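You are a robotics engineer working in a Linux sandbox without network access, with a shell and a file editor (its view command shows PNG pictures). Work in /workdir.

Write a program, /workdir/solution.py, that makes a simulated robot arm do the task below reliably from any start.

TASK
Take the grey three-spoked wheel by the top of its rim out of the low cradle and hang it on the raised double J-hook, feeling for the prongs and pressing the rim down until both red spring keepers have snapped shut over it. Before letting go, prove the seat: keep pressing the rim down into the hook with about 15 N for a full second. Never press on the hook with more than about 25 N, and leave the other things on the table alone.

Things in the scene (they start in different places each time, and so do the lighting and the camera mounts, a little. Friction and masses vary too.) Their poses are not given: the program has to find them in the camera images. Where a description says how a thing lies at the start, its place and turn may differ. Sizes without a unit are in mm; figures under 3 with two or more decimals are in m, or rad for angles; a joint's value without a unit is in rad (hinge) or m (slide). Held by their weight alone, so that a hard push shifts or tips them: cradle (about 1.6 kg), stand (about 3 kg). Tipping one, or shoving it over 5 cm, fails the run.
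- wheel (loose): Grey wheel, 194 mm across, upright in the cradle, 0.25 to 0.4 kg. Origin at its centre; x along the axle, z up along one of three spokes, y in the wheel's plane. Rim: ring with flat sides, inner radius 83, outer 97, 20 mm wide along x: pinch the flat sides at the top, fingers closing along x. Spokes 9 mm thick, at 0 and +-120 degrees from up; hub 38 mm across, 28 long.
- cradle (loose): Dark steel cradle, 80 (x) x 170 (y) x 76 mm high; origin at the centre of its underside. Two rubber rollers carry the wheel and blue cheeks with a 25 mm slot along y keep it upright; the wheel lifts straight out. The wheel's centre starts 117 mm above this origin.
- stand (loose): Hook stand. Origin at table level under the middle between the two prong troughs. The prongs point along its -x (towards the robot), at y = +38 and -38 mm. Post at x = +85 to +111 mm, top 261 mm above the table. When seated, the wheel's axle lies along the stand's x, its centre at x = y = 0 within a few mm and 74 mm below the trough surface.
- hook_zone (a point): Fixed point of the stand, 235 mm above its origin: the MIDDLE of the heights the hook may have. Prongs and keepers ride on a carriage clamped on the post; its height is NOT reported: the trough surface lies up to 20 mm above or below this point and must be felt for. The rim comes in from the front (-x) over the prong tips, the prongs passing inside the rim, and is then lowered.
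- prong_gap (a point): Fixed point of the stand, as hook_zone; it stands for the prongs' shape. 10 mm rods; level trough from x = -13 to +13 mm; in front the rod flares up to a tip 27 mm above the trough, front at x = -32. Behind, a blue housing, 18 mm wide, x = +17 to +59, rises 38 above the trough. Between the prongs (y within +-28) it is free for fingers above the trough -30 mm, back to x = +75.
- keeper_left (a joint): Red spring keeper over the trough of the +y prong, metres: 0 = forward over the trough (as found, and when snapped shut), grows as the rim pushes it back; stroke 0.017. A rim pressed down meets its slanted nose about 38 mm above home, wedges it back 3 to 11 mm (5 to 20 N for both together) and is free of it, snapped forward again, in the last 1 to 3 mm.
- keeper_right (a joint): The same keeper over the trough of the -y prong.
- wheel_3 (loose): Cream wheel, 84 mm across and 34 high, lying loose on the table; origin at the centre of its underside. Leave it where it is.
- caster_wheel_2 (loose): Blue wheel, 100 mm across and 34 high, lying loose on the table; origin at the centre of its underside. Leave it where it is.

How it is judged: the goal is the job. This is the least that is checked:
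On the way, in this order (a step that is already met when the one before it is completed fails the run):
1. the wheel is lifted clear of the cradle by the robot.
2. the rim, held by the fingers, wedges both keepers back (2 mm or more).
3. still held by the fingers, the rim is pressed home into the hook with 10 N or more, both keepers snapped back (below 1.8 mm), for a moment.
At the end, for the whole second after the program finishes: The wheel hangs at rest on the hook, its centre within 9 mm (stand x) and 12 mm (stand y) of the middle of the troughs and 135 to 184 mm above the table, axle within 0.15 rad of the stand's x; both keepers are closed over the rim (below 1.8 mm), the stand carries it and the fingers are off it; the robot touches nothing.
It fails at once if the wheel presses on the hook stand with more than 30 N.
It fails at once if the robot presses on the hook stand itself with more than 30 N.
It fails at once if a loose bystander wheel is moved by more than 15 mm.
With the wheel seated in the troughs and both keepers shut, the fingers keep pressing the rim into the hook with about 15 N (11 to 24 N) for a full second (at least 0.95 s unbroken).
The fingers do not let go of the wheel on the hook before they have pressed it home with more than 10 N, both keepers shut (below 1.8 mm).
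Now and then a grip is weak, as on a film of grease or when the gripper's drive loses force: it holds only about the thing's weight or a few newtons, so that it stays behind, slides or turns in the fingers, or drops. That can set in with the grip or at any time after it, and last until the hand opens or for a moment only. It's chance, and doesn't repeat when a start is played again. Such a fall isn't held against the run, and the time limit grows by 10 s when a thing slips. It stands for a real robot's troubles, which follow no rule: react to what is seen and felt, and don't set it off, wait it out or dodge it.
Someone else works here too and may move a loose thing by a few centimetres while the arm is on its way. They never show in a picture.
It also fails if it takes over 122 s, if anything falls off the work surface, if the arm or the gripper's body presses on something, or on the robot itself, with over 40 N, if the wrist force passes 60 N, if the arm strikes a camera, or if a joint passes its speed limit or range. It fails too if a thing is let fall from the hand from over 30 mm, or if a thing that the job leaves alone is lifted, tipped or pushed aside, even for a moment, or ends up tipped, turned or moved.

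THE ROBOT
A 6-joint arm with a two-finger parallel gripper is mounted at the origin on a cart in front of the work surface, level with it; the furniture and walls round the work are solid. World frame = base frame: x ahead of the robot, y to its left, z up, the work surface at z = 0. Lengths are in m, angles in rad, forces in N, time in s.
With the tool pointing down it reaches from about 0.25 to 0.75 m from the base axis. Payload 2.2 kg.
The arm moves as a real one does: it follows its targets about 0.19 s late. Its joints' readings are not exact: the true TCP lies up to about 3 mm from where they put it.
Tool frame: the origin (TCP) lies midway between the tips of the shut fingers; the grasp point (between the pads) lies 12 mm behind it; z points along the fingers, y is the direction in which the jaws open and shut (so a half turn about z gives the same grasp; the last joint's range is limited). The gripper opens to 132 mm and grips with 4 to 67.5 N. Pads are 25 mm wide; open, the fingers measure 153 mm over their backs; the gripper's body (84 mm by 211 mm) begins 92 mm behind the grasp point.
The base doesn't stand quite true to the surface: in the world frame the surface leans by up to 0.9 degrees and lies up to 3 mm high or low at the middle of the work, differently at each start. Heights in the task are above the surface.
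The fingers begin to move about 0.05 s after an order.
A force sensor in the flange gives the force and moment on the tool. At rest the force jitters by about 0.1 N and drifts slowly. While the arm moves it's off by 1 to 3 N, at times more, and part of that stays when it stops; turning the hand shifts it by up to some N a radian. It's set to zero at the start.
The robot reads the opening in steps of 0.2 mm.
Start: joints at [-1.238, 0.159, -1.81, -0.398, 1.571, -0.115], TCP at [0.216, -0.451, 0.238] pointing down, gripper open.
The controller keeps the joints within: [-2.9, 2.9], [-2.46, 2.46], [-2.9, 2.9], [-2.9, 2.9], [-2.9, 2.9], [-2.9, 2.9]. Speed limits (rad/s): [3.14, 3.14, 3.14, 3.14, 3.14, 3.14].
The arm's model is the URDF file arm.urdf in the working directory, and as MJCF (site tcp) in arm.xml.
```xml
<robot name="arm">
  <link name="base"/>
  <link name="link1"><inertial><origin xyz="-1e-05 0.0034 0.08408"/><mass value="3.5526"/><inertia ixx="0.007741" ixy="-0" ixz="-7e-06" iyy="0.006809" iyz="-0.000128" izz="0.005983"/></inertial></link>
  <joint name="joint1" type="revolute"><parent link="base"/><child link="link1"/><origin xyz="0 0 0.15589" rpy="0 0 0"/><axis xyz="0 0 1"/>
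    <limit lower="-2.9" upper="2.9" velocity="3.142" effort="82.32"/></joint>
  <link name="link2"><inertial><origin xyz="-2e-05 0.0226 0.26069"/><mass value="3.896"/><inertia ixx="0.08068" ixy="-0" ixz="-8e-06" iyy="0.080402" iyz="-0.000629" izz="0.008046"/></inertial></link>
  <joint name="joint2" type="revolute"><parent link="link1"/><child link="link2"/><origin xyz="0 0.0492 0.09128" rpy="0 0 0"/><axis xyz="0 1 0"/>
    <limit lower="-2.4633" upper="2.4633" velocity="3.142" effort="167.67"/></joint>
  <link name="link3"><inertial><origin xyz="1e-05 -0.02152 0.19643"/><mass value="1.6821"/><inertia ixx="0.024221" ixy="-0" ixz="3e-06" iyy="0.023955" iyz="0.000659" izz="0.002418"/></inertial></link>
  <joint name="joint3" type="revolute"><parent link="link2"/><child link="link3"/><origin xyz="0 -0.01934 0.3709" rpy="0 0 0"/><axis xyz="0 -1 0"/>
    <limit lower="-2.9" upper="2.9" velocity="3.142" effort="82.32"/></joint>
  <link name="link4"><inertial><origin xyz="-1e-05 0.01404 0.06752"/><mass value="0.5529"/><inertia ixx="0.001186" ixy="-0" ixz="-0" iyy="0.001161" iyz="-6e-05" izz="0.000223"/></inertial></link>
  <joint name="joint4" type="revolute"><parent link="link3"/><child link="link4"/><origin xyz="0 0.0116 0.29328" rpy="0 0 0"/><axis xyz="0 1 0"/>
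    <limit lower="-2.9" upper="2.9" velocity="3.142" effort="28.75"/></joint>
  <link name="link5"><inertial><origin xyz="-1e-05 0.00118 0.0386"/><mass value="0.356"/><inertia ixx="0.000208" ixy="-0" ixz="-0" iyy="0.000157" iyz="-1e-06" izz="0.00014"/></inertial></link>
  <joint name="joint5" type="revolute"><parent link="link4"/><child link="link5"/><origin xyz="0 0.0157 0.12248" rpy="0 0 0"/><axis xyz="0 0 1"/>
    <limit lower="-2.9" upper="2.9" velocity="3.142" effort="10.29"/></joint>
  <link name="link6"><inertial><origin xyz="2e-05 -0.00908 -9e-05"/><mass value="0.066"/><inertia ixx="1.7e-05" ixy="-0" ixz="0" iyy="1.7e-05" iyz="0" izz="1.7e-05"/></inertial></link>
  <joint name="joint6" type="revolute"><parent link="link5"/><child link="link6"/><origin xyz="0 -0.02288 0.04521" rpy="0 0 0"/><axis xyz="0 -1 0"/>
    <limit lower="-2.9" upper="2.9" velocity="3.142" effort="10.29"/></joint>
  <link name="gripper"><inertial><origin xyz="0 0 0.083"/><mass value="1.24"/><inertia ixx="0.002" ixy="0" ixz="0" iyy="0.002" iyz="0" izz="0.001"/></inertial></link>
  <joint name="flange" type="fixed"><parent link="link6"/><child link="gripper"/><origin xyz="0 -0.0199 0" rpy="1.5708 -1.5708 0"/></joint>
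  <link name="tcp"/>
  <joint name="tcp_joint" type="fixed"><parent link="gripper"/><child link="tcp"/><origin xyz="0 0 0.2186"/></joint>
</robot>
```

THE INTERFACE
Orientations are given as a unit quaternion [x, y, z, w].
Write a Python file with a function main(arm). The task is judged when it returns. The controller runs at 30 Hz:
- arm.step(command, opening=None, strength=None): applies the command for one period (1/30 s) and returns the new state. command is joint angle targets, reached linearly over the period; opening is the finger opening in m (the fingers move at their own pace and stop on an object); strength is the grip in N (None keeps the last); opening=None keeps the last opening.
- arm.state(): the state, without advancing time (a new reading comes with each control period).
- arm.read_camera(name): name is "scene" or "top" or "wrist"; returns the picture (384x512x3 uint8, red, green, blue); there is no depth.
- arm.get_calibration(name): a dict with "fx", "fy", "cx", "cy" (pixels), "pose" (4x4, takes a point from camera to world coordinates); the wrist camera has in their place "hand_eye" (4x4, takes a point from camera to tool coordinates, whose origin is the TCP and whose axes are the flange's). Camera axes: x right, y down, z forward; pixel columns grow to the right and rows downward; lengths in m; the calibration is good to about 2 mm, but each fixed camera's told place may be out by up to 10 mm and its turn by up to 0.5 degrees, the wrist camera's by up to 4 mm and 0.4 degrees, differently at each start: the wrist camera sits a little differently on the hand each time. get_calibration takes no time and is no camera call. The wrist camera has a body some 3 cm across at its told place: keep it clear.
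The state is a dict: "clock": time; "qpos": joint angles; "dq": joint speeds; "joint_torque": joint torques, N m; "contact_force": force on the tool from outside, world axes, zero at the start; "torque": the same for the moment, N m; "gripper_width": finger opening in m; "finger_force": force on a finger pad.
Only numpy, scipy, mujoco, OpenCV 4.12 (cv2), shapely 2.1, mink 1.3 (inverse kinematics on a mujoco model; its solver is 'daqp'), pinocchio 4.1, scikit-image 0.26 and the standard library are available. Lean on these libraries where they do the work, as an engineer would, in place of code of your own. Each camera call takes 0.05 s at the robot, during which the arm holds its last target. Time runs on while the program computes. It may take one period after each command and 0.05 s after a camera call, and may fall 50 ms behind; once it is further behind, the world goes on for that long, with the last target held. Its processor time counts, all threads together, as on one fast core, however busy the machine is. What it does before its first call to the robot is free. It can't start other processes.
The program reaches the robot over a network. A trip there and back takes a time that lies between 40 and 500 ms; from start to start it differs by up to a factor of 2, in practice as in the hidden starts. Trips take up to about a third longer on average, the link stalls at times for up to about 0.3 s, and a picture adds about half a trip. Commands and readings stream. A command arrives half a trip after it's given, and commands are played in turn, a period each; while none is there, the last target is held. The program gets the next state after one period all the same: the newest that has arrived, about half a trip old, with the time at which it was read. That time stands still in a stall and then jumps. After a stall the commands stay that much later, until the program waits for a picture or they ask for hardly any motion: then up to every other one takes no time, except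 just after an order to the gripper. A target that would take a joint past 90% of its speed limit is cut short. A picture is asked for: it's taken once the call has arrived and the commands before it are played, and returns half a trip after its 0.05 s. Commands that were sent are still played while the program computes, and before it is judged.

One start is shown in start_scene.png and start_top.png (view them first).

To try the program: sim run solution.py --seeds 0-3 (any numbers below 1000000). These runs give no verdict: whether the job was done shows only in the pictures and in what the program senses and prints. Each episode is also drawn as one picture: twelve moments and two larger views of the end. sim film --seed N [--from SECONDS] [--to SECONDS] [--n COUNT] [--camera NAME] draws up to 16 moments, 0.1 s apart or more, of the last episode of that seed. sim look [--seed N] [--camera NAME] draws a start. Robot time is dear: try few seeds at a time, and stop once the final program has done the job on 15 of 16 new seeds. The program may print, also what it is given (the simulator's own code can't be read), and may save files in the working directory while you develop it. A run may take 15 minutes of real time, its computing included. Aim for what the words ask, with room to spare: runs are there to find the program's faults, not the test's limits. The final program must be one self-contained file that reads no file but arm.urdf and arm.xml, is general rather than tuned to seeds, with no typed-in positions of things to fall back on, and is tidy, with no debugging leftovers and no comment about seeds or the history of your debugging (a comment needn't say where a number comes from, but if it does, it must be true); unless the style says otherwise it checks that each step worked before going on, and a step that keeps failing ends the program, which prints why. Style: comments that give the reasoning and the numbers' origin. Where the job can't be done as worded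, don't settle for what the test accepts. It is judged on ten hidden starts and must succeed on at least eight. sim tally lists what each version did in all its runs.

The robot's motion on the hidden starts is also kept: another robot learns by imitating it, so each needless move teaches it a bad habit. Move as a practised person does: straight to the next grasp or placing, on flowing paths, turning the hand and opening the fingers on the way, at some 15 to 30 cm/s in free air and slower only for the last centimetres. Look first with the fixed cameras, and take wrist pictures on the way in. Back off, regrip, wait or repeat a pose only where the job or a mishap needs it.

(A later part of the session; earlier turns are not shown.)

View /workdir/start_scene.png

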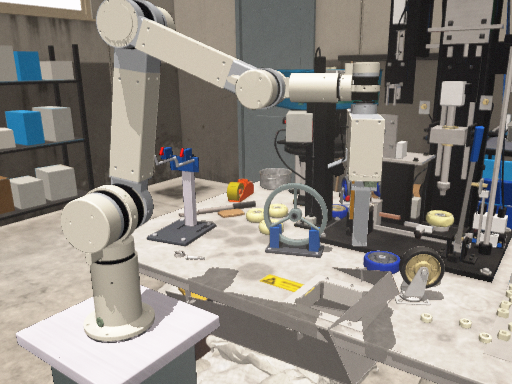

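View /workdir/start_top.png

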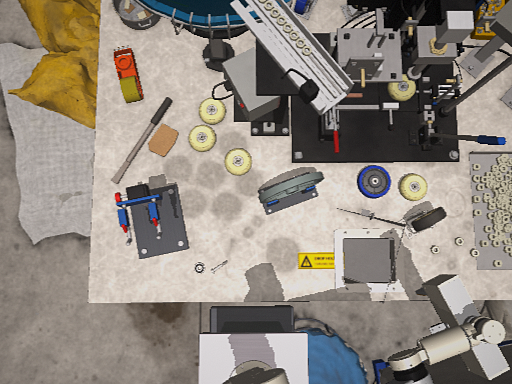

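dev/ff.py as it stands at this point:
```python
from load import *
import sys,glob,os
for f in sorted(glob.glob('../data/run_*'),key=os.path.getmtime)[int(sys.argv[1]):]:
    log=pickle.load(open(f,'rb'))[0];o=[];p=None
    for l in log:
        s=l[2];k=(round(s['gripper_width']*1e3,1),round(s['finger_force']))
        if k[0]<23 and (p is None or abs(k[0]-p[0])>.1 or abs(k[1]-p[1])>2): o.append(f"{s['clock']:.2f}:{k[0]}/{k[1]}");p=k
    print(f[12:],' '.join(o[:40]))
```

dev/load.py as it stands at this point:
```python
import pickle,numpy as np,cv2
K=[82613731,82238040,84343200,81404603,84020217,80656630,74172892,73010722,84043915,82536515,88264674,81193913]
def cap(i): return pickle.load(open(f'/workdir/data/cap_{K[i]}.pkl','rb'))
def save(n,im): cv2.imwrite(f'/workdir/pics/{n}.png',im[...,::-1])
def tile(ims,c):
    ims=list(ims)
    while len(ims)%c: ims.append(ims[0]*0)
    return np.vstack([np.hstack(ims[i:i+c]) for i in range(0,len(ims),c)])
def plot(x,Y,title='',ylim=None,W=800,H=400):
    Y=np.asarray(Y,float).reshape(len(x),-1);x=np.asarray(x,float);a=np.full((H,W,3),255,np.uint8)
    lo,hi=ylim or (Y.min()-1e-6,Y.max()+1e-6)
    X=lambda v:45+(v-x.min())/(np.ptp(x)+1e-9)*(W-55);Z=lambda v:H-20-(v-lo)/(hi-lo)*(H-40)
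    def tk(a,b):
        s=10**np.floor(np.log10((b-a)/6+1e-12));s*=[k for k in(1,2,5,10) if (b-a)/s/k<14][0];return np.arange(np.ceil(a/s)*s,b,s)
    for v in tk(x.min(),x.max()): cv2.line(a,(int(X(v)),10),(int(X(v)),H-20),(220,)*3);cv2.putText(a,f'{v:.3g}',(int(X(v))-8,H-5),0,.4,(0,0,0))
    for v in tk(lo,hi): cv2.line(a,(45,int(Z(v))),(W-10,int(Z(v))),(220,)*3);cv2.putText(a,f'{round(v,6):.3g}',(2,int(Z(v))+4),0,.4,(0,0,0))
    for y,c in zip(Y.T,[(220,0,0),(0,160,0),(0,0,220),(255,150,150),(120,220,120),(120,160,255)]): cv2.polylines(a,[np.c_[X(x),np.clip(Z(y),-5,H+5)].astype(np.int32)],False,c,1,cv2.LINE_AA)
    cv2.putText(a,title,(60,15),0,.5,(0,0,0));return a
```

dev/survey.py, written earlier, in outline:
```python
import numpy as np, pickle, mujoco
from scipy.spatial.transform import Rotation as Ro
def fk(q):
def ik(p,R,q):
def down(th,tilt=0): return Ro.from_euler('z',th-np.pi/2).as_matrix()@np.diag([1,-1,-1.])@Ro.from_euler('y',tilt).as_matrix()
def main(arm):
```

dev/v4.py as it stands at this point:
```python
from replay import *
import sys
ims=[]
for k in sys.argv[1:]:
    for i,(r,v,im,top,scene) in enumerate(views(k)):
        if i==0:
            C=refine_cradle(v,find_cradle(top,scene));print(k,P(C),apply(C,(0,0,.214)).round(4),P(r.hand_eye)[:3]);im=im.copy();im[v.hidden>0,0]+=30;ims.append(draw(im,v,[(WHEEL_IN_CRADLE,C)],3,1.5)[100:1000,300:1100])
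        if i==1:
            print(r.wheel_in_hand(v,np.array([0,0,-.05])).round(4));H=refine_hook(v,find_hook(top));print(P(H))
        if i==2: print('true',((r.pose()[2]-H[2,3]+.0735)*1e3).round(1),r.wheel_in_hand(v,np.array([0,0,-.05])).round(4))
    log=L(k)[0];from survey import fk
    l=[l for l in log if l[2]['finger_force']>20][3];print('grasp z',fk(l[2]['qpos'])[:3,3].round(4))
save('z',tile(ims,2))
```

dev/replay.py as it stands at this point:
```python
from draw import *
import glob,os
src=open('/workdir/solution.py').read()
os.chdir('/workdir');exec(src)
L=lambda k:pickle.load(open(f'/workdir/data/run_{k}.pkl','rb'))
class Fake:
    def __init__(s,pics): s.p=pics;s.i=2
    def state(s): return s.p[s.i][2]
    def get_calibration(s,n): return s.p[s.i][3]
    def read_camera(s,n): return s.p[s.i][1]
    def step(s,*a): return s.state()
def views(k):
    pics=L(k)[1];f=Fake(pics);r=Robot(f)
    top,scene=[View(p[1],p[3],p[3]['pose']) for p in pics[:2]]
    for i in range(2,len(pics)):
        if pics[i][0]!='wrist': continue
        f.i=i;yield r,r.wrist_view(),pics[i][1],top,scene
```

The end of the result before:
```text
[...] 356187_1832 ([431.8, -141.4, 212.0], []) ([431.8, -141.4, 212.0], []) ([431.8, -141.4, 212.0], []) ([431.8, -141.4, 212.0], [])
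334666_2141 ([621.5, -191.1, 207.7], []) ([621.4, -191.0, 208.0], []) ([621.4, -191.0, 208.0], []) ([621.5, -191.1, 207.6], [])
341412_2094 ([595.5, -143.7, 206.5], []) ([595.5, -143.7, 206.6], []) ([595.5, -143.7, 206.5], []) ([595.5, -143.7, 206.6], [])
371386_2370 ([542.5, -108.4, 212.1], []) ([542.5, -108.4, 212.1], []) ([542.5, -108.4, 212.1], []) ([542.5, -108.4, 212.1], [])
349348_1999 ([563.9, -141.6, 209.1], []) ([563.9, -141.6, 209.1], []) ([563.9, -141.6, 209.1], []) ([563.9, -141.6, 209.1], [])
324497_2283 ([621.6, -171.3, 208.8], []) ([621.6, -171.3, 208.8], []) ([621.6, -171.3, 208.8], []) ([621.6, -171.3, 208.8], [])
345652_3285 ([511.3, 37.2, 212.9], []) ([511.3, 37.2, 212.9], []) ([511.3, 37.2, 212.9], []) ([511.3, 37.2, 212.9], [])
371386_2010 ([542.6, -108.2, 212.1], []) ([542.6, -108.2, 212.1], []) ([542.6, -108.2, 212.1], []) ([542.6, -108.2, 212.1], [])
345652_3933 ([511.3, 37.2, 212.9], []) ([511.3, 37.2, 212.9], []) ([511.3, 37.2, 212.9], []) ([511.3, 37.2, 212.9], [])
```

```bash
cd /workdir; cat solution.py dev/wrap.py > dev/d.py; sim run dev/d.py --seeds 12-21 | grep -v drawn; cd dev; python3 ff.py -10
```

```text
seed 12: ran (19.42 s, 0.23 s of it while the program computed)
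  peaks (forces smoothed over 0.04 s; joint_speed as a share of its limit): {'wrist_N': 14.64, 'joint_speed': 0.32}
  printed:
      refine_cradle (([495.4, -108.7, -3.7], -0.13, 'shift', [2.0, -7.4, -3.7], 0.01), [1.0, 0.9])
      wheel_in_hand ([0.0, -1.6, -68.1], [0.98, 0.94])
      refine_hook (([464.6, 196.6, 220.2], -0.09, 'shift', [2.6, -3.4, -14.8], -0.02), [0.92])
      bring_in True
      press (True, 14.5, [2.8, 0.3, 2.3], [-4.2, -0.2, 17.6, -0.5, 0.8, -0.0])
      keepers_shut ([True], [0.86])
      press (True, 16.0, [2.9, 0.3, 2.2], [-4.7, -0.9, 17.4, -0.6, 0.9, 0.0])
      keepers_shut ([True, True], [0.73, 0.8])
      let_go [-0.5, 0.7, 2.7, -0.0, 0.0, 0.0]
    Done: the wheel hangs on the hook with both keepers shut.
    log 322083_1768 low-ff samples 1 [(16.55, 0.0)]
seed 13: ran (39.98 s, 0.22 s of it while the program computed)
  peaks (forces smoothed over 0.04 s; joint_speed as a share of its limit): {'wrist_N': 48.99, 'joint_speed': 0.26}; upsets: ['stand was moved 32 mm at 10.2 s']
  printed:
      refine_cradle (([563.3, -138.3, -6.0], 0.04, 'shift', [-10.0, -7.7, -6.0], -0.04), [0.91, 0.94])
      wheel_in_hand ([0.0, -0.2, -47.2], [0.68, 0.55])
      refine_hook (([536.5, 250.1, 223.4], 0.01, 'shift', [-5.5, -7.9, -11.6], 0.04), [0.8])
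      bring_in True
      press (True, 27.6, [0.3, -12.8, 1.5], [-2.2, -0.9, 17.4, -1.0, 0.3, -0.1])
      keepers_shut ([False], [0.17])
    A keeper is still open; pressing harder.
      press (True, 28.9, [0.7, -13.1, 1.4], [-4.3, 0.4, 22.3, -0.7, 0.8, -0.2])
      press (True, 29.6, [0.7, -13.1, 1.4], [-4.2, 0.3, 22.4, -0.7, 0.8, -0.2])
      keepers_shut ([False], [0.17])
    A keeper is still open; pressing harder.
      press (True, 32.2, [1.0, -13.3, 1.5], [-4.0, 0.9, 23.2, -0.4, 0.8, -0.2])
      press (True, 32.8, [1.0, -13.4, 1.5], [-2.0, 0.4, 20.2, -0.5, 0.4, -0.2])
      keepers_shut ([False], [0.16])
    A keeper is still open; pressing harder.
      press (True, 33.4, [1.0, -13.4, 1.5], [-1.5, -0.2, 19.9, -0.5, 0.3, -0.2])
      press (True, 33.4, [1.0, -13.4, 1.5], [-1.6, 0.2, 19.9, -0.5, 0.3, -0.2])
      keepers_shut ([False], [0.17])
    A keeper is still open; pressing harder.
      press (True, 34.1, [1.0, -13.4, 1.5], [-1.6, 0.1, 20.1, -0.5, 0.3, -0.2])
      press (True, 34.1, [1.0, -13.4, 1.5], [-1.6, 0.1, 20.0, -0.5, 0.3, -0.1])
      keepers_shut ([False], [0.18])
    A keeper is still open; pressing harder.
      press (True, 34.8, [1.0, -13.4, 1.5], [-1.6, 0.3, 20.1, -0.5, 0.3, -0.2])
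      press (True, 34.8, [1.0, -13.4, 1.5], [-1.8, 0.3, 20.0, -0.5, 0.3, -0.2])
      keepers_shut ([False], [0.17])
    A keeper is still open; pressing harder.
      press (True, 37.8, [1.0, -13.6, 1.5], [-3.0, 0.9, 21.9, -0.3, 0.6, -0.1])
      press (True, 37.8, [1.0, -13.6, 1.5], [-3.1, 1.0, 22.0, -0.4, 0.6, -0.1])
      keepers_shut ([False], [0.16])
    A keeper is still open; pressing harder.
      press (True, 38.5, [1.0, -13.6, 1.5], [-3.1, 0.9, 21.9, -0.4, 0.6, -0.1])
    Stopped: the rim can't be pressed home.
    log 370744_3847 low-ff samples 0 []
seed 14: ran (21.87 s, 0.75 s of it while the program computed)
  peaks (forces smoothed over 0.04 s; joint_speed as a share of its limit): {'wrist_N': 14.69, 'joint_speed': 0.28}
  printed:
      refine_cradle (([597.5, -26.1, -4.6], 0.3, 'shift', [10.8, -10.1, -4.6], -0.08), [1.0, 0.23, 0.73, 0.16, 0.1, 0.09])
      wheel_in_hand ([0.0, 0.6, -46.7], [0.8, 0.61])
      refine_hook (([474.9, 294.7, 236.7], -0.08, 'shift', [4.9, -15.3, 1.7], -0.06), [0.96])
      bring_in True
      press (True, 16.9, [2.4, 0.6, 1.7], [-4.3, -1.0, 18.3, -0.2, 1.0, -0.0])
      keepers_shut ([True], [0.89])
      press (True, 18.3, [2.4, 0.6, 1.7], [-4.3, -0.8, 18.3, -0.2, 1.0, -0.0])
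      keepers_shut ([True, True], [0.77, 0.9])
      let_go [-0.5, 0.9, 3.5, -0.0, 0.0, 0.0]
    Done: the wheel hangs on the hook with both keepers shut.
    log 323320_2016 low-ff samples 1 [(18.8583, 0.0)]
seed 15: ran (30.73 s, 0.91 s of it while the program computed)
  peaks (forces smoothed over 0.04 s; joint_speed as a share of its limit): {'wrist_N': 34.29, 'joint_speed': 0.37}
  printed:
      refine_cradle (([398.0, -191.5, -11.4], -0.15, 'shift', [6.0, 11.2, -11.4], -0.01), [0.91, 0.74, 0.77, 0.5, 0.55, 0.14])
      wheel_in_hand ([0.0, -18.4, -67.7], [0.89, 0.88])
    The grip did not hold; taking the wheel anew.
      refine_cradle (([395.1, -207.3, -10.1], -0.14, 'shift', [-2.9, -15.8, 1.2], 0.01), [0.72, 0.17, 0.21, 0.17, 0.55])
      wheel_in_hand ([0.0, -1.4, -65.9], [0.84, 0.9])
      refine_hook (([507.0, 141.2, 245.6], 0.24, 'shift', [1.0, -8.8, 10.6], 0.01), [0.89])
      bring_in True
      press (True, 25.8, [2.8, 0.6, -0.2], [-4.4, 1.6, 17.5, 0.5, 0.9, 0.0])
      keepers_shut ([True], [0.83])
      press (True, 27.3, [2.8, 0.6, -0.2], [-4.6, 1.5, 17.8, 0.5, 0.9, 0.0])
      keepers_shut ([True, True], [0.69, 0.72])
      let_go [-0.5, -0.4, 2.3, -0.0, -0.0, -0.0]
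    Done: the wheel hangs on the hook with both keepers shut.
    log 336038_2903 low-ff samples 0 []
seed 16: ran (33.0 s, 0.42 s of it while the program computed)
  peaks (forces smoothed over 0.04 s; joint_speed as a share of its limit): {'wrist_N': 19.96, 'joint_speed': 0.3}; upsets: ['stand was moved 20 mm at 10.1 s']
  printed:
      refine_cradle (([428.6, -145.7, -1.7], -0.01, 'shift', [7.3, 6.3, -1.7], -0.04), [0.83, 0.92])
      wheel_in_hand ([0.0, 0.1, -69.5], [0.86, 0.84])
      refine_hook (([504.7, 280.5, 219.7], 0.3, 'shift', [10.7, 8.5, -15.3], -0.03), [0.86])
      bring_in False
      wheel_in_hand ([0.0, -0.7, -69.6], [0.82, 0.81])
      press (True, 21.8, [6.0, -2.5, 0.4], [6.0, -1.9, 17.2, -1.0, -1.3, -0.3])
      keepers_shut ([False], [0.01])
    A keeper is still open; pressing harder.
      press (True, 23.2, [6.3, -2.9, 0.2], [1.7, -0.2, 22.1, -0.7, -0.4, -0.3])
      press (True, 23.3, [6.3, -2.9, 0.2], [1.5, -0.2, 22.0, -0.7, -0.4, -0.3])
      keepers_shut ([False], [0.01])
    A keeper is still open; pressing harder.
      press (True, 24.1, [6.3, -2.9, 0.2], [1.9, -0.5, 22.0, -0.7, -0.4, -0.3])
      press (True, 24.1, [6.2, -2.9, 0.2], [1.8, -0.4, 22.0, -0.7, -0.4, -0.3])
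      keepers_shut ([False], [0.01])
    A keeper is still open; pressing harder.
      press (True, 25.0, [6.3, -2.9, 0.2], [1.7, -0.3, 22.0, -0.7, -0.4, -0.3])
      press (True, 25.0, [6.3, -2.9, 0.2], [1.8, -0.2, 22.1, -0.7, -0.4, -0.3])
      keepers_shut ([False], [0.04])
    A keeper is still open; pressing harder.
      press (True, 25.8, [6.3, -2.9, 0.2], [1.7, -0.4, 22.1, -0.7, -0.4, -0.3])
      press (True, 25.9, [6.2, -2.9, 0.2], [1.8, -0.4, 22.0, -0.7, -0.4, -0.3])
      keepers_shut ([False], [0.01])
    A keeper is still open; pressing harder.
      press (True, 26.7, [6.2, -2.9, 0.2], [2.9, -0.3, 22.2, -0.7, -0.7, -0.3])
      press (True, 27.4, [6.2, -2.9, 0.2], [6.7, -0.0, 20.7, -0.6, -1.6, -0.3])
      keepers_shut ([False], [0.04])
    A keeper is still open; pressing harder.
      press (True, 31.4, [6.2, -2.9, 0.2], [1.7, -1.2, 22.0, -0.8, -0.3, -0.3])
    Stopped: the rim can't be pressed home.
    log 332192_3140 low-ff samples 0 []
seed 17: ran (21.2 s, 0.53 s of it while the program computed)
  peaks (forces smoothed over 0.04 s; joint_speed as a share of its limit): {'wrist_N': 14.51, 'joint_speed': 0.36}
  printed:
      refine_cradle (([418.7, -174.3, -6.3], -0.18, 'shift', [13.3, -9.0, -6.3], -0.04), [0.9, 0.82])
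      wheel_in_hand ([0.0, -1.0, -68.7], [0.98, 0.66])
      refine_hook (([496.9, 168.5, 244.9], -0.02, 'shift', [8.9, -9.5, 9.9], 0.0), [0.93])
      bring_in True
      press (True, 16.1, [2.2, 0.6, 0.6], [-5.5, 1.3, 16.7, 0.3, 1.1, 0.0])
      keepers_shut ([True], [0.84])
      press (True, 17.6, [2.2, 0.6, 0.6], [-5.4, 1.3, 17.0, 0.3, 1.1, 0.0])
      keepers_shut ([True, True], [0.71, 0.78])
      let_go [-0.3, 0.6, 2.6, -0.0, -0.0, -0.0]
    Done: the wheel hangs on the hook with both keepers shut.
    log 347784_1939 low-ff samples 2 [(5.1583, 1.4935419335961342)]
seed 18: ran (20.73 s, 0.52 s of it while the program computed)
  peaks (forces smoothed over 0.04 s; joint_speed as a share of its limit): {'wrist_N': 14.2, 'joint_speed': 0.38}
  printed:
      refine_cradle (([414.9, -113.1, -4.7], -0.37, 'shift', [-3.7, -9.1, -4.7], -0.06), [0.98, 0.82])
      wheel_in_hand ([0.0, -1.8, -69.5], [0.93, 0.64])
      refine_hook (([485.9, 240.4, 252.2], 0.32, 'shift', [-2.1, -13.6, 17.2], -0.0), [0.92])
      bring_in True
      press (True, 15.8, [2.0, 1.0, -0.2], [-5.6, 1.0, 16.8, 0.5, 1.2, 0.0])
      keepers_shut ([True], [0.85])
      press (True, 17.2, [2.0, 1.0, -0.2], [-5.5, 1.1, 16.9, 0.5, 1.1, 0.0])
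      keepers_shut ([True, True], [0.76, 0.93])
      let_go [0.6, 0.1, 3.4, -0.0, 0.0, -0.0]
    Done: the wheel hangs on the hook with both keepers shut.
    log 311429_1897 low-ff samples 1 [(17.8, 0.0)]
seed 19: ran (21.45 s, 0.6 s of it while the program computed)
  peaks (forces smoothed over 0.04 s; joint_speed as a share of its limit): {'wrist_N': 13.39, 'joint_speed': 0.44}
  printed:
      refine_cradle (([465.3, -53.8, -4.7], 0.57, 'shift', [-4.0, -11.1, -4.7], -0.03), [0.78, 0.77, 0.69, 0.57, 0.61, 0.56])
      wheel_in_hand ([0.0, -0.8, -70.7], [0.93, 0.62])
      refine_hook (([455.4, 279.4, 241.1], -0.04, 'shift', [-4.6, -16.6, 6.1], -0.02), [0.96])
      bring_in True
      press (True, 16.4, [2.1, 1.0, 0.5], [-3.6, 0.4, 16.8, 0.3, 0.8, 0.0])
      keepers_shut ([True], [0.87])
      press (True, 17.9, [2.1, 1.1, 0.5], [-3.6, 0.4, 16.8, 0.3, 0.8, 0.0])
      keepers_shut ([True, True], [0.82, 0.88])
      let_go [0.3, -0.6, 4.2, -0.0, 0.0, -0.0]
    Done: the wheel hangs on the hook with both keepers shut.
    log 328647_1965 low-ff samples 1 [(18.525, 0.0)]
seed 20: ran (19.83 s, 0.72 s of it while the program computed)
  peaks (forces smoothed over 0.04 s; joint_speed as a share of its limit): {'wrist_N': 13.34, 'joint_speed': 0.32}
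  printed:
      refine_cradle (([497.2, -49.3, -5.0], 0.29, 'shift', [3.9, 12.0, -5.0], -0.04), [1.0, 0.8])
      wheel_in_hand ([0.0, -1.6, -69.1], [0.93, 0.75])
      refine_hook (([517.0, 185.2, 252.6], -0.06, 'shift', [1.0, 1.2, 17.6], -0.04), [0.95])
      bring_in True
      press (True, 14.9, [2.0, -0.3, -1.2], [-3.7, -0.9, 15.9, -0.6, 0.7, -0.0])
      keepers_shut ([True], [0.83])
      press (True, 16.3, [2.3, -0.5, -1.2], [-3.2, 0.2, 16.8, -0.3, 0.6, -0.0])
      keepers_shut ([True, True], [0.74, 0.92])
      let_go [-0.2, 0.1, 3.0, -0.0, 0.0, 0.0]
    Done: the wheel hangs on the hook with both keepers shut.
    log 351144_1807 low-ff samples 0 []
seed 21: ran (22.63 s, 0.45 s of it while the program computed)
  peaks (forces smoothed over 0.04 s; joint_speed as a share of its limit): {'wrist_N': 16.41, 'joint_speed': 0.35}
  printed:
      refine_cradle (([503.1, -101.9, -2.5], -0.35, 'shift', [-8.9, -8.6, -2.5], 0.0), [0.99, 0.87])
      wheel_in_hand ([0.0, -1.4, -66.9], [0.98, 0.95])
      refine_hook (([472.4, 183.4, 253.9], 0.37, 'shift', [-11.6, -14.6, 18.9], -0.01), [0.73])
      bring_in True
      press (True, 15.1, [2.1, 0.7, 3.7], [-3.9, 3.5, 16.6, 0.9, 1.0, 0.1])
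      keepers_shut ([True], [0.81])
      press (True, 19.1, [2.5, 0.8, 3.7], [-2.4, 3.4, 17.7, 0.9, 0.6, 0.1])
      keepers_shut ([True, True], [0.69, 0.72])
      let_go [0.7, 0.8, 3.2, -0.0, -0.0, -0.0]
    Done: the wheel hangs on the hook with both keepers shut.
    log 376730_2079 low-ff samples 0 []
10 run
322083_1768.pkl 5.08:19.4/50 16.55:20.4/0
323320_2016.pkl 6.40:21.3/0 6.42:19.0/50 18.86:20.9/0
336038_2903.pkl 4.92:19.4/50 11.28:19.6/51 11.36:22.8/0 14.89:19.2/50 27.83:22.4/0
370744_3847.pkl 5.46:19.0/50 10.34:19.0/53 10.43:19.0/50 10.81:19.0/55 10.84:19.0/51
347784_1939.pkl 5.16:20.9/1 5.21:19.4/50 18.24:20.4/0
311429_1897.pkl 5.14:19.4/50 17.80:20.4/0
332192_3140.pkl 5.30:19.6/51 5.33:19.4/50
328647_1965.pkl 5.67:19.6/50 18.52:20.7/0
351144_1807.pkl 5.42:19.6/51 5.46:19.4/50 16.88:22.6/0
376730_2079.pkl 5.13:19.6/51 5.17:19.4/50 19.68:22.6/0
```

```bash
cd /workdir/dev; cat > u.py <<'E'
from load import *
from survey import fk
import sys
np.set_printoptions(precision=3,suppress=True)
for a in sys.argv[1:]:
    k,tu=a.split(',');tu=float(tu)
    log,pics,M=pickle.load(open(f'/workdir/data/run_{k}.pkl','rb'));h=M['home']
    print(k,'home',h,'pics',[round(p[2]['clock'],2) for p in pics[:5]])
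    for l in log[::2]:
        s=l[2]
        if tu-1<s['clock']<tu+.9: p=fk(s['qpos'])[:3,3];print(' ',round(s['clock'],2),p-h[:3],round(np.linalg.norm((p-h[:3])),3),s['contact_force'].round(1),round(s['gripper_width'],3))
E
python3 u.py 338059_1970,5.9 370744_3847,10.2 332192_3140,10.1; OMP_NUM_THREADS=1 python3 v4.py 336038_2903 328647_1965 2>&1 | head -3; cd ..; sim film --seed 16 --from 9.5 --to 11.0 --n 16 --camera wrist
```

View /workdir/pics/part_3_16.png

```text
338059_1970 home [0.466 0.26  0.228 0.336] pics [0.37, 0.92, 4.4, 9.12, 16.78]
  4.91 [ 0.014 -0.268  0.037] 0.271 [-1.6 -0.1 -0.2] 0.07
  4.99 [ 0.014 -0.268  0.037] 0.271 [-1.8 -0.2 -0.2] 0.07
  5.06 [ 0.014 -0.268  0.037] 0.271 [-1.2 -0.4 -0.1] 0.07
  5.12 [ 0.015 -0.268  0.036] 0.27 [-1.1 -0.3 -0.8] 0.07
  5.17 [ 0.016 -0.267  0.035] 0.27 [-0.6 -0.6 -0. ] 0.07
  5.24 [ 0.017 -0.267  0.031] 0.269 [-0.1 -0.5  1.2] 0.07
  5.32 [ 0.017 -0.266  0.023] 0.267 [ 0.2 -1.   0.8] 0.07
  5.38 [ 0.017 -0.265  0.015] 0.266 [ 0.  -0.3 -0.1] 0.07
  5.42 [ 0.017 -0.264  0.009] 0.265 [-0.5  0.3  0.1] 0.07
  5.49 [ 0.018 -0.264 -0.   ] 0.264 [-0.  -0.4 -1.1] 0.07
  5.58 [ 0.018 -0.263 -0.011] 0.264 [ 0.1  0.  -0.1] 0.07
  5.63 [ 0.018 -0.263 -0.019] 0.264 [-0.3 -0.4 -0.4] 0.07
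  5.7 [ 0.018 -0.263 -0.027] 0.265 [-0.7  1.   0.3] 0.07
  5.78 [ 0.018 -0.263 -0.036] 0.266 [-0.1 -0.6 -0.9] 0.07
  5.84 [ 0.018 -0.263 -0.041] 0.267 [-1.2 -0.6 -1. ] 0.07
  5.92 [ 0.017 -0.263 -0.045] 0.267 [-1.5  0.3 -1.5] 0.07
  5.97 [ 0.017 -0.263 -0.047] 0.268 [-0.1  0.2 -0.9] 0.06
  6.05 [ 0.017 -0.263 -0.049] 0.268 [-0.6  0.4 -0.2] 0.042
  6.1 [ 0.017 -0.263 -0.049] 0.268 [-0.4  0.4 -0.3] 0.028
  6.14 [ 0.017 -0.263 -0.049] 0.268 [0.3 0.4 0.7] 0.019
  6.26 [ 0.018 -0.263 -0.049] 0.268 [-1.2  1.   2.8] 0.019
  6.31 [ 0.018 -0.263 -0.049] 0.268 [-1.5  1.   3.6] 0.019
  6.35 [ 0.018 -0.263 -0.049] 0.268 [-1.6  1.3  3.7] 0.019
  6.43 [ 0.018 -0.263 -0.049] 0.268 [-1.7  1.1  5.1] 0.019
  6.53 [ 0.018 -0.263 -0.049] 0.268 [-1.9  1.3  5.8] 0.019
  6.59 [ 0.018 -0.263 -0.049] 0.268 [-1.6  1.3  5.8] 0.019
  6.66 [ 0.018 -0.263 -0.049] 0.268 [-2.   1.4  5.9] 0.019
  6.72 [ 0.018 -0.263 -0.049] 0.268 [-1.8  1.3  5.8] 0.019
  6.79 [ 0.018 -0.263 -0.049] 0.268 [-1.8  1.4  6. ] 0.019
370744_3847 home [0.536 0.25  0.197 0.015] pics [0.24, 0.59, 3.64, 9.21, 27.99]
  9.24 [-0.088  0.019  0.118] 0.149 [ 1.1  1.4 -3.1] 0.019
  9.31 [-0.088  0.019  0.118] 0.149 [ 0.9  1.1 -2.9] 0.019
  9.38 [-0.088  0.019  0.118] 0.149 [ 1.3  1.2 -3.1] 0.019
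  9.44 [-0.088  0.02   0.118] 0.149 [ 1.1  1.3 -3.3] 0.019
  9.51 [-0.088  0.02   0.118] 0.149 [ 1.1  1.2 -3.1] 0.019
  9.56 [-0.088  0.02   0.118] 0.149 [ 1.   1.1 -2.7] 0.019
  9.64 [-0.088  0.02   0.117] 0.148 [ 1.   1.3 -1.8] 0.019
  9.71 [-0.087  0.02   0.115] 0.146 [ 0.5  1.5 -1.8] 0.019
  9.77 [-0.083  0.021  0.113] 0.142 [ 0.   2.3 -1. ] 0.019
  9.84 [-0.076  0.02   0.109] 0.134 [ 0.9  2.4 -1.4] 0.019
  9.92 [-0.069  0.017  0.102] 0.124 [ 1.5  1.8 -1.4] 0.019
  9.97 [-0.064  0.015  0.097] 0.117 [ 0.8  1.4 -1.8] 0.019
  10.04 [-0.056  0.012  0.088] 0.106 [ 0.2  2.1 -2.4] 0.019
  10.12 [-0.049  0.009  0.08 ] 0.094 [ 0.6  1.6 -1.9] 0.019
  10.18 [-0.042  0.007  0.074] 0.086 [ 1.5  2.3 -2.9] 0.019
  10.23 [-0.037  0.005  0.068] 0.077 [ 1.6  2.6 -2.4] 0.019
  10.31 [-0.031  0.002  0.06 ] 0.067 [-5.7 -1.2  2. ] 0.019
  10.38 [-0.027 -0.001  0.053] 0.059 [-14.3  -7.6   9.7] 0.019
  10.43 [-0.023 -0.003  0.049] 0.054 [-3.7 -4.6 -2.5] 0.019
  10.52 [-0.016 -0.002  0.048] 0.05 [-24.2  -6.4  17.2] 0.019
  10.57 [-0.013  0.001  0.049] 0.051 [-30.1  -2.4  28.5] 0.019
  10.63 [-0.009  0.002  0.051] 0.052 [-31.6  -4.5  34.8] 0.019
  10.72 [-0.006  0.003  0.052] 0.052 [-21.3  -2.4  19.7] 0.019
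  10.78 [-0.005  0.001  0.048] 0.049 [-1.8  1.9 -6.1] 0.019
  10.84 [-0.004 -0.     0.045] 0.046 [-0.5  0.8 -3.2] 0.019
  10.88 [-0.004 -0.001  0.045] 0.045 [ 0.9  2.1 -2.6] 0.019
  10.97 [-0.003 -0.001  0.045] 0.045 [ 0.2  1.9 -2.3] 0.019
  11.04 [-0.002 -0.001  0.046] 0.046 [-0.7  1.9 -2.3] 0.019
332192_3140 home [0.504 0.28  0.215 0.3  ] pics [0.32, 0.82, 3.77, 8.73, 12.57]
  9.18 [-0.103 -0.029  0.1  ] 0.146 [-1.  -0.2 -3.2] 0.019
  9.26 [-0.103 -0.029  0.1  ] 0.146 [-1.1 -0.4 -3.1] 0.019
  9.31 [-0.103 -0.029  0.099] 0.146 [-1.1 -0.7 -2.3] 0.019
  9.38 [-0.102 -0.029  0.098] 0.144 [-1.7 -0.3 -2.5] 0.019
  9.42 [-0.1   -0.028  0.096] 0.142 [-1.8 -0.2 -2.9] 0.019
  9.49 [-0.094 -0.025  0.093] 0.135 [-2.  -1.2 -2.3] 0.019
  9.57 [-0.086 -0.022  0.089] 0.125 [-1.   0.  -1.9] 0.019
  9.64 [-0.079 -0.019  0.084] 0.117 [-1.  -0.  -2.9] 0.019
  9.7 [-0.072 -0.017  0.08 ] 0.109 [-2.5 -0.1 -2.9] 0.019
  9.78 [-0.063 -0.015  0.075] 0.099 [-0.3 -0.4 -2.5] 0.019
  9.83 [-0.056 -0.013  0.071] 0.091 [-0.3 -1.1 -2.7] 0.019
  9.91 [-0.047 -0.01   0.066] 0.081 [ 0.1  0.1 -2.2] 0.019
  9.98 [-0.038 -0.008  0.061] 0.072 [-0.2  0.4 -3.3] 0.019
  10.04 [-0.032 -0.006  0.057] 0.066 [-0.9 -0.5 -3.7] 0.019
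  10.12 [-0.024 -0.004  0.053] 0.059 [-1.1 -0.3 -3.4] 0.019
  10.14 [-0.022 -0.004  0.053] 0.057 [-0.4  0.8 -3.5] 0.019
  10.24 [-0.014 -0.002  0.051] 0.053 [-1.3 -0.7 -4. ] 0.019
  10.31 [-0.01  -0.001  0.05 ] 0.051 [-0.8 -0.6 -3. ] 0.019
  10.37 [-0.006 -0.001  0.049] 0.049 [-0.9  0.4 -3. ] 0.019
  10.42 [-0.004 -0.001  0.048] 0.048 [-0.8 -0.1 -3.3] 0.019
  10.5 [-0.002 -0.     0.047] 0.047 [-1.   0.1 -2.3] 0.019
  10.55 [-0.001 -0.     0.046] 0.046 [-1.4 -0.1 -3.5] 0.019
  10.63 [0.    0.    0.045] 0.045 [-1.2 -0.5 -2.5] 0.019
  10.71 [0.001 0.001 0.045] 0.045 [-0.4 -0.5 -2.5] 0.019
  10.78 [0.002 0.001 0.044] 0.044 [-0.8  0.1 -2.1] 0.019
  10.85 [0.002 0.001 0.042] 0.042 [-1.2  0.3 -1.7] 0.019
  10.92 [0.001 0.    0.039] 0.039 [-1.3  0.4 -1.9] 0.019
  10.97 [0.001 0.    0.037] 0.037 [-1.6 -0.5 -2.1] 0.019
336038_2903 [ 398.  -191.5  -11.4   -0.    -0.1   -8.4] [ 0.3976 -0.1913  0.2026] [  67.7   -3.5 -194.9]
[ 0.     -0.0184 -0.0675]
[507.1 141.7 245.2   0.4   0.7  13.6]
picture: /workdir/pics/part_3_16.png
```

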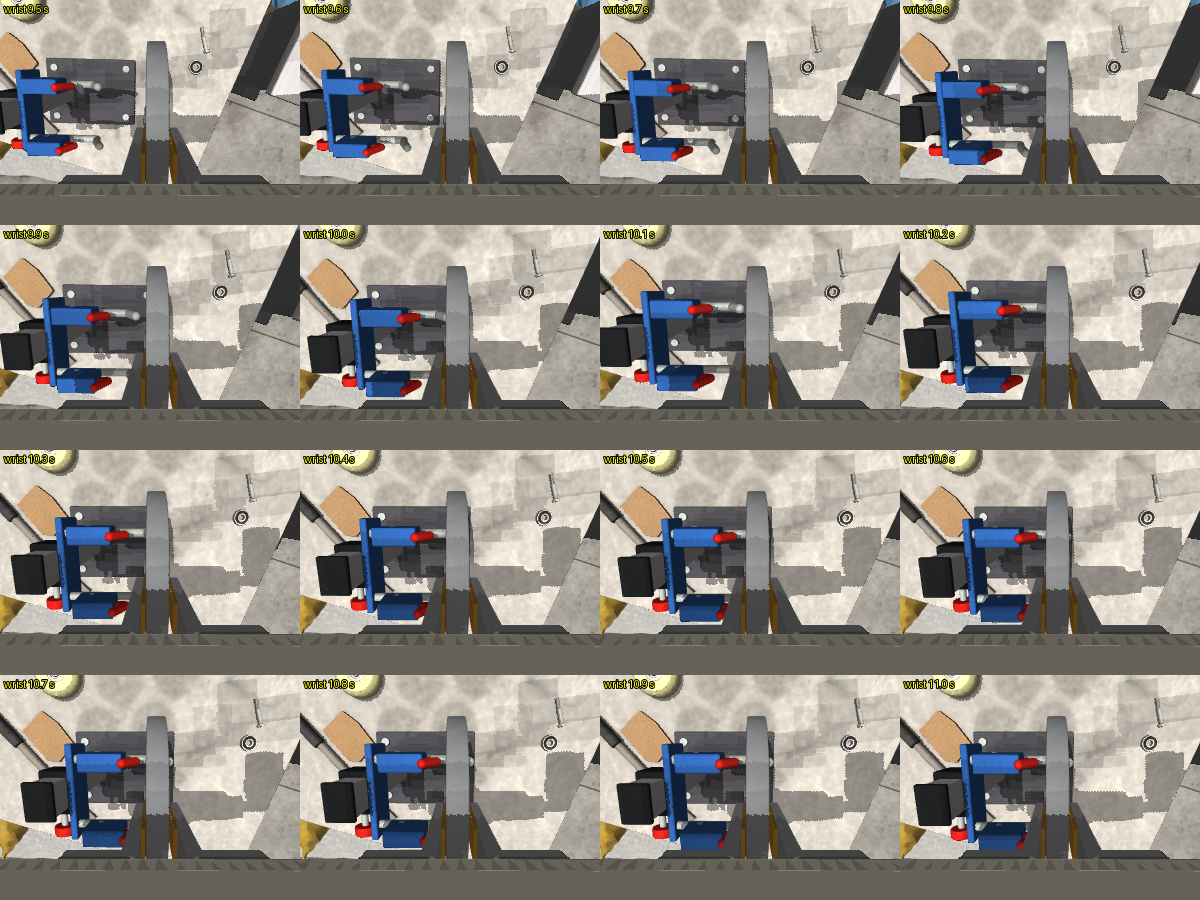

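```bash
cd /workdir; cat solution.py - > dev/e4.py <<'E'
def main(arm):
    r=Robot(arm);h=find_hook(r.fixed_view('top'));L=[]
    def rec(): L.append((r.state['clock'],r.pose()));return False
    r.move([(r.target+up(.12),.28),(beside(h,-.11,0,.14),.28)],opening=.02,stop=rec)
    for i in range(210): r.step();rec()
    r.move([(beside(h,-.11,0,-.13),.05)],stop=rec);r.hold(.5)
    print([(round(t,1),(apply(np.linalg.inv(h),p[:3])+[0,0,.235]).round(3).tolist()) for t,p in L[60::15]])
E
sim run dev/e4.py --seeds 3,13,16 | grep -v drawn
```

```text
seed 3: stopped at 16.33 s: the arm or the gripper's body pressed on something with over 40 N (gripper body/arm wrist3 on carriage_c4) (16.33 s, 0.06 s of it while the program computed)
  peaks (forces smoothed over 0.04 s; joint_speed as a share of its limit): {'wrist_N': 41.52, 'joint_speed': 0.29}; upsets: ['stand was moved 25 mm at 13.5 s']
seed 13: stopped at 16.77 s: the arm or the gripper's body pressed on something with over 40 N (gripper body/arm wrist3 on carriage_c8) (16.77 s, 0.12 s of it while the program computed)
  peaks (forces smoothed over 0.04 s; joint_speed as a share of its limit): {'wrist_N': 33.04, 'joint_speed': 0.32}; upsets: ['stand was moved 32 mm at 14.1 s']
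seed 16: ran (18.84 s, 0.12 s of it while the program computed)
  peaks (forces smoothed over 0.04 s; joint_speed as a share of its limit): {'wrist_N': 1.5, 'joint_speed': 0.29}; upsets: ['stand was moved 20 mm at 14.3 s']
  printed:
    [(2.5, [-0.369, -0.402, 0.367]), (3.0, [-0.29, -0.283, 0.37]), (3.5, [-0.217, -0.164, 0.372]), (4.0, [-0.145, -0.054, 0.376]), (4.5, [-0.111, -0.001, 0.375]), (5.0, [-0.11, -0.0, 0.375]), (5.5, [-0.11, 0.0, 0.375]), (6.0, [-0.11, 0.0, 0.375]), (6.5, [-0.11, 0.0, 0.375]), (7.0, [-0.11, 0.0, 0.375]), (7.5, [-0.11, -0.0, 0.375]), (7.9, [-0.11, -0.0, 0.375]), (8.5, [-0.11, 0.0, 0.375]), (9.0, [-0.11, 0.0, 0.375]), (9.5, [-0.11, 0.0, 0.375]), (10.0, [-0.11, -0.0, 0.375]), (10.5, [-0.11, 0.0, 0.375]), (11.0, [-0.11, 0.0, 0.375]), (11.5, [-0.109, 0.0, 0.375]), (12.0, [-0.11, 0.0, 0.356]), (12.5, [-0.11, -0.0, 0.331]), (13.0, [-0.11, 0.0, 0.307]), (13.5, [-0.11, 0.0, 0.283]), (14.0, [-0.11, 0.0, 0.258]), (14.5, [-0.11, 0.0, 0.234]), (15.0, [-0.11, -0.0, 0.208]), (15.5, [-0.11, 0.0, 0.183]), (16.0, [-0.11, -0.0, 0.159]), (16.5, [-0.11, -0.0, 0.133])]
3 run
```

```bash
cd /workdir/dev; cat > v5.py <<'E'
import replay
from replay import *
import sys
ims=[];_f=replay.fit
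def fit(*a,**k):
    r=_f(*a,**k);print('   ',P(a[2])[[0,1,5]],P(r[0]),round(r[1],2));return r
replay.fit=fit
for a in sys.argv[1:]:
    k,n=a.split(',')
    for i,(r,v,im,top,scene) in enumerate(views(k)):
        if i==int(n):
            print(k);C=refine_cradle(v,find_cradle(top,scene));im=im.copy();im[v.hidden>0,0]+=30;ims.append(draw(im,v,[(WHEEL_IN_CRADLE,C)],3,1.5)[50:1000,450:1100]);break
save('z',tile(ims,3))
E
OMP_NUM_THREADS=1 python3 v5.py 336038_2903,0 336038_2903,2 328647_1965,0 323320_2016,0 351144_1807,0 347784_1939,0
```

View /workdir/pics/z.png

```text
    [0. 0. 0.] [-0.9 -4.  -2.5  0.1 -0.   0. ] 0.91
336038_2903
    [ 394.7 -208.    -8.1] [ 395.5 -207.7   -9.7    0.4   -0.1   -8.4] 0.74
    [ 393.3 -194.7   -8.1] [ 398.  -191.5  -11.4   -0.    -0.1   -8.4] 0.77
    [ 402.7 -141.3   -8.1] [ 404.9 -144.7   -5.8    0.1   -0.1   -8.6] 0.5
    [ 394.7 -230.7   -4.6] [ 393.4 -221.9   -9.8   -0.    -0.2   -8.6] 0.55
    [ 382.7 -208.     2.2] [ 381.3 -207.3    5.4   -0.     0.1    1.7] 0.14
    [0. 0. 0.] [-0.9 -4.  -2.5  0.1 -0.   0. ] 0.91
336038_2903
    [ 393.3 -208.    -8.1] [ 395.1 -207.3  -10.2    0.2    0.1   -8.1] 0.73
    [ 397.3 -189.3  -14.9] [ 396.9 -187.3    1.9   -0.    -1.1  -14.1] 0.24
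    [ 384.  -201.3    0.5] [ 382.2 -206.4   13.9    0.     0.2    1.4] 0.18
    [ 393.3 -224.    -1.2] [ 393.  -222.2   -9.1   -0.1    0.2   -8. ] 0.54
    [ 393.3 -236.    -4.6] [ 392.8 -223.3   -8.1   -0.     0.2   -8. ] 0.51
    [0. 0. 0.] [-2.  -2.4  0.1  0.   0.   0.1] 0.78
328647_1965
    [464.  -54.7  30.7] [465.3 -53.8  -4.7  -0.1  -1.2  32.5] 0.77
    [470.7 -69.3  32.4] [469.3 -59.9  -2.8   0.   -1.2  32.3] 0.69
    [438.7 -16.   27.3] [446.  -23.6  -3.2  -0.   -1.4  32.9] 0.57
    [457.3 -45.3  35.9] [457.4 -41.5  -3.2  -0.   -1.   32.9] 0.61
    [446.7 -24.   27.3] [455.8 -38.6  -2.8   0.   -1.2  32.4] 0.56
    [0. 0. 0.] [-2.6  0.5 -1.   0.1  0.   0. ] 1.0
323320_2016
    [604.  -45.3  26.9] [605.6 -48.5  -1.5  -0.    0.2  20.4] 0.23
    [594.7 -28.   16.6] [597.5 -26.1  -4.6  -0.3  -0.6  17.3] 0.73
    [537.3  10.7  23.4] [540.3   5.5  -1.    0.    0.3  28.2] 0.16
    [533.3  37.3   9.7] [537.5  38.5   2.8   0.   -0.7   9.5] 0.1
    [590.7  44.   26.9] [591.1  39.7  -2.2   0.   -0.1  24.6] 0.09
    [0. 0. 0.] [-1.3 -0.  -1.2 -0.  -0.  -0. ] 1.0
351144_1807
    [496.  -52.   15.8] [497.2 -49.3  -5.   -0.   -0.5  16.8] 0.8
    [0. 0. 0.] [ 1.1 -0.9 -2.8 -0.   0.   0. ] 0.9
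347784_1939
    [ 420.  -176.    -9.8] [ 418.7 -174.3   -6.3    0.4    0.1  -10.4] 0.82
```

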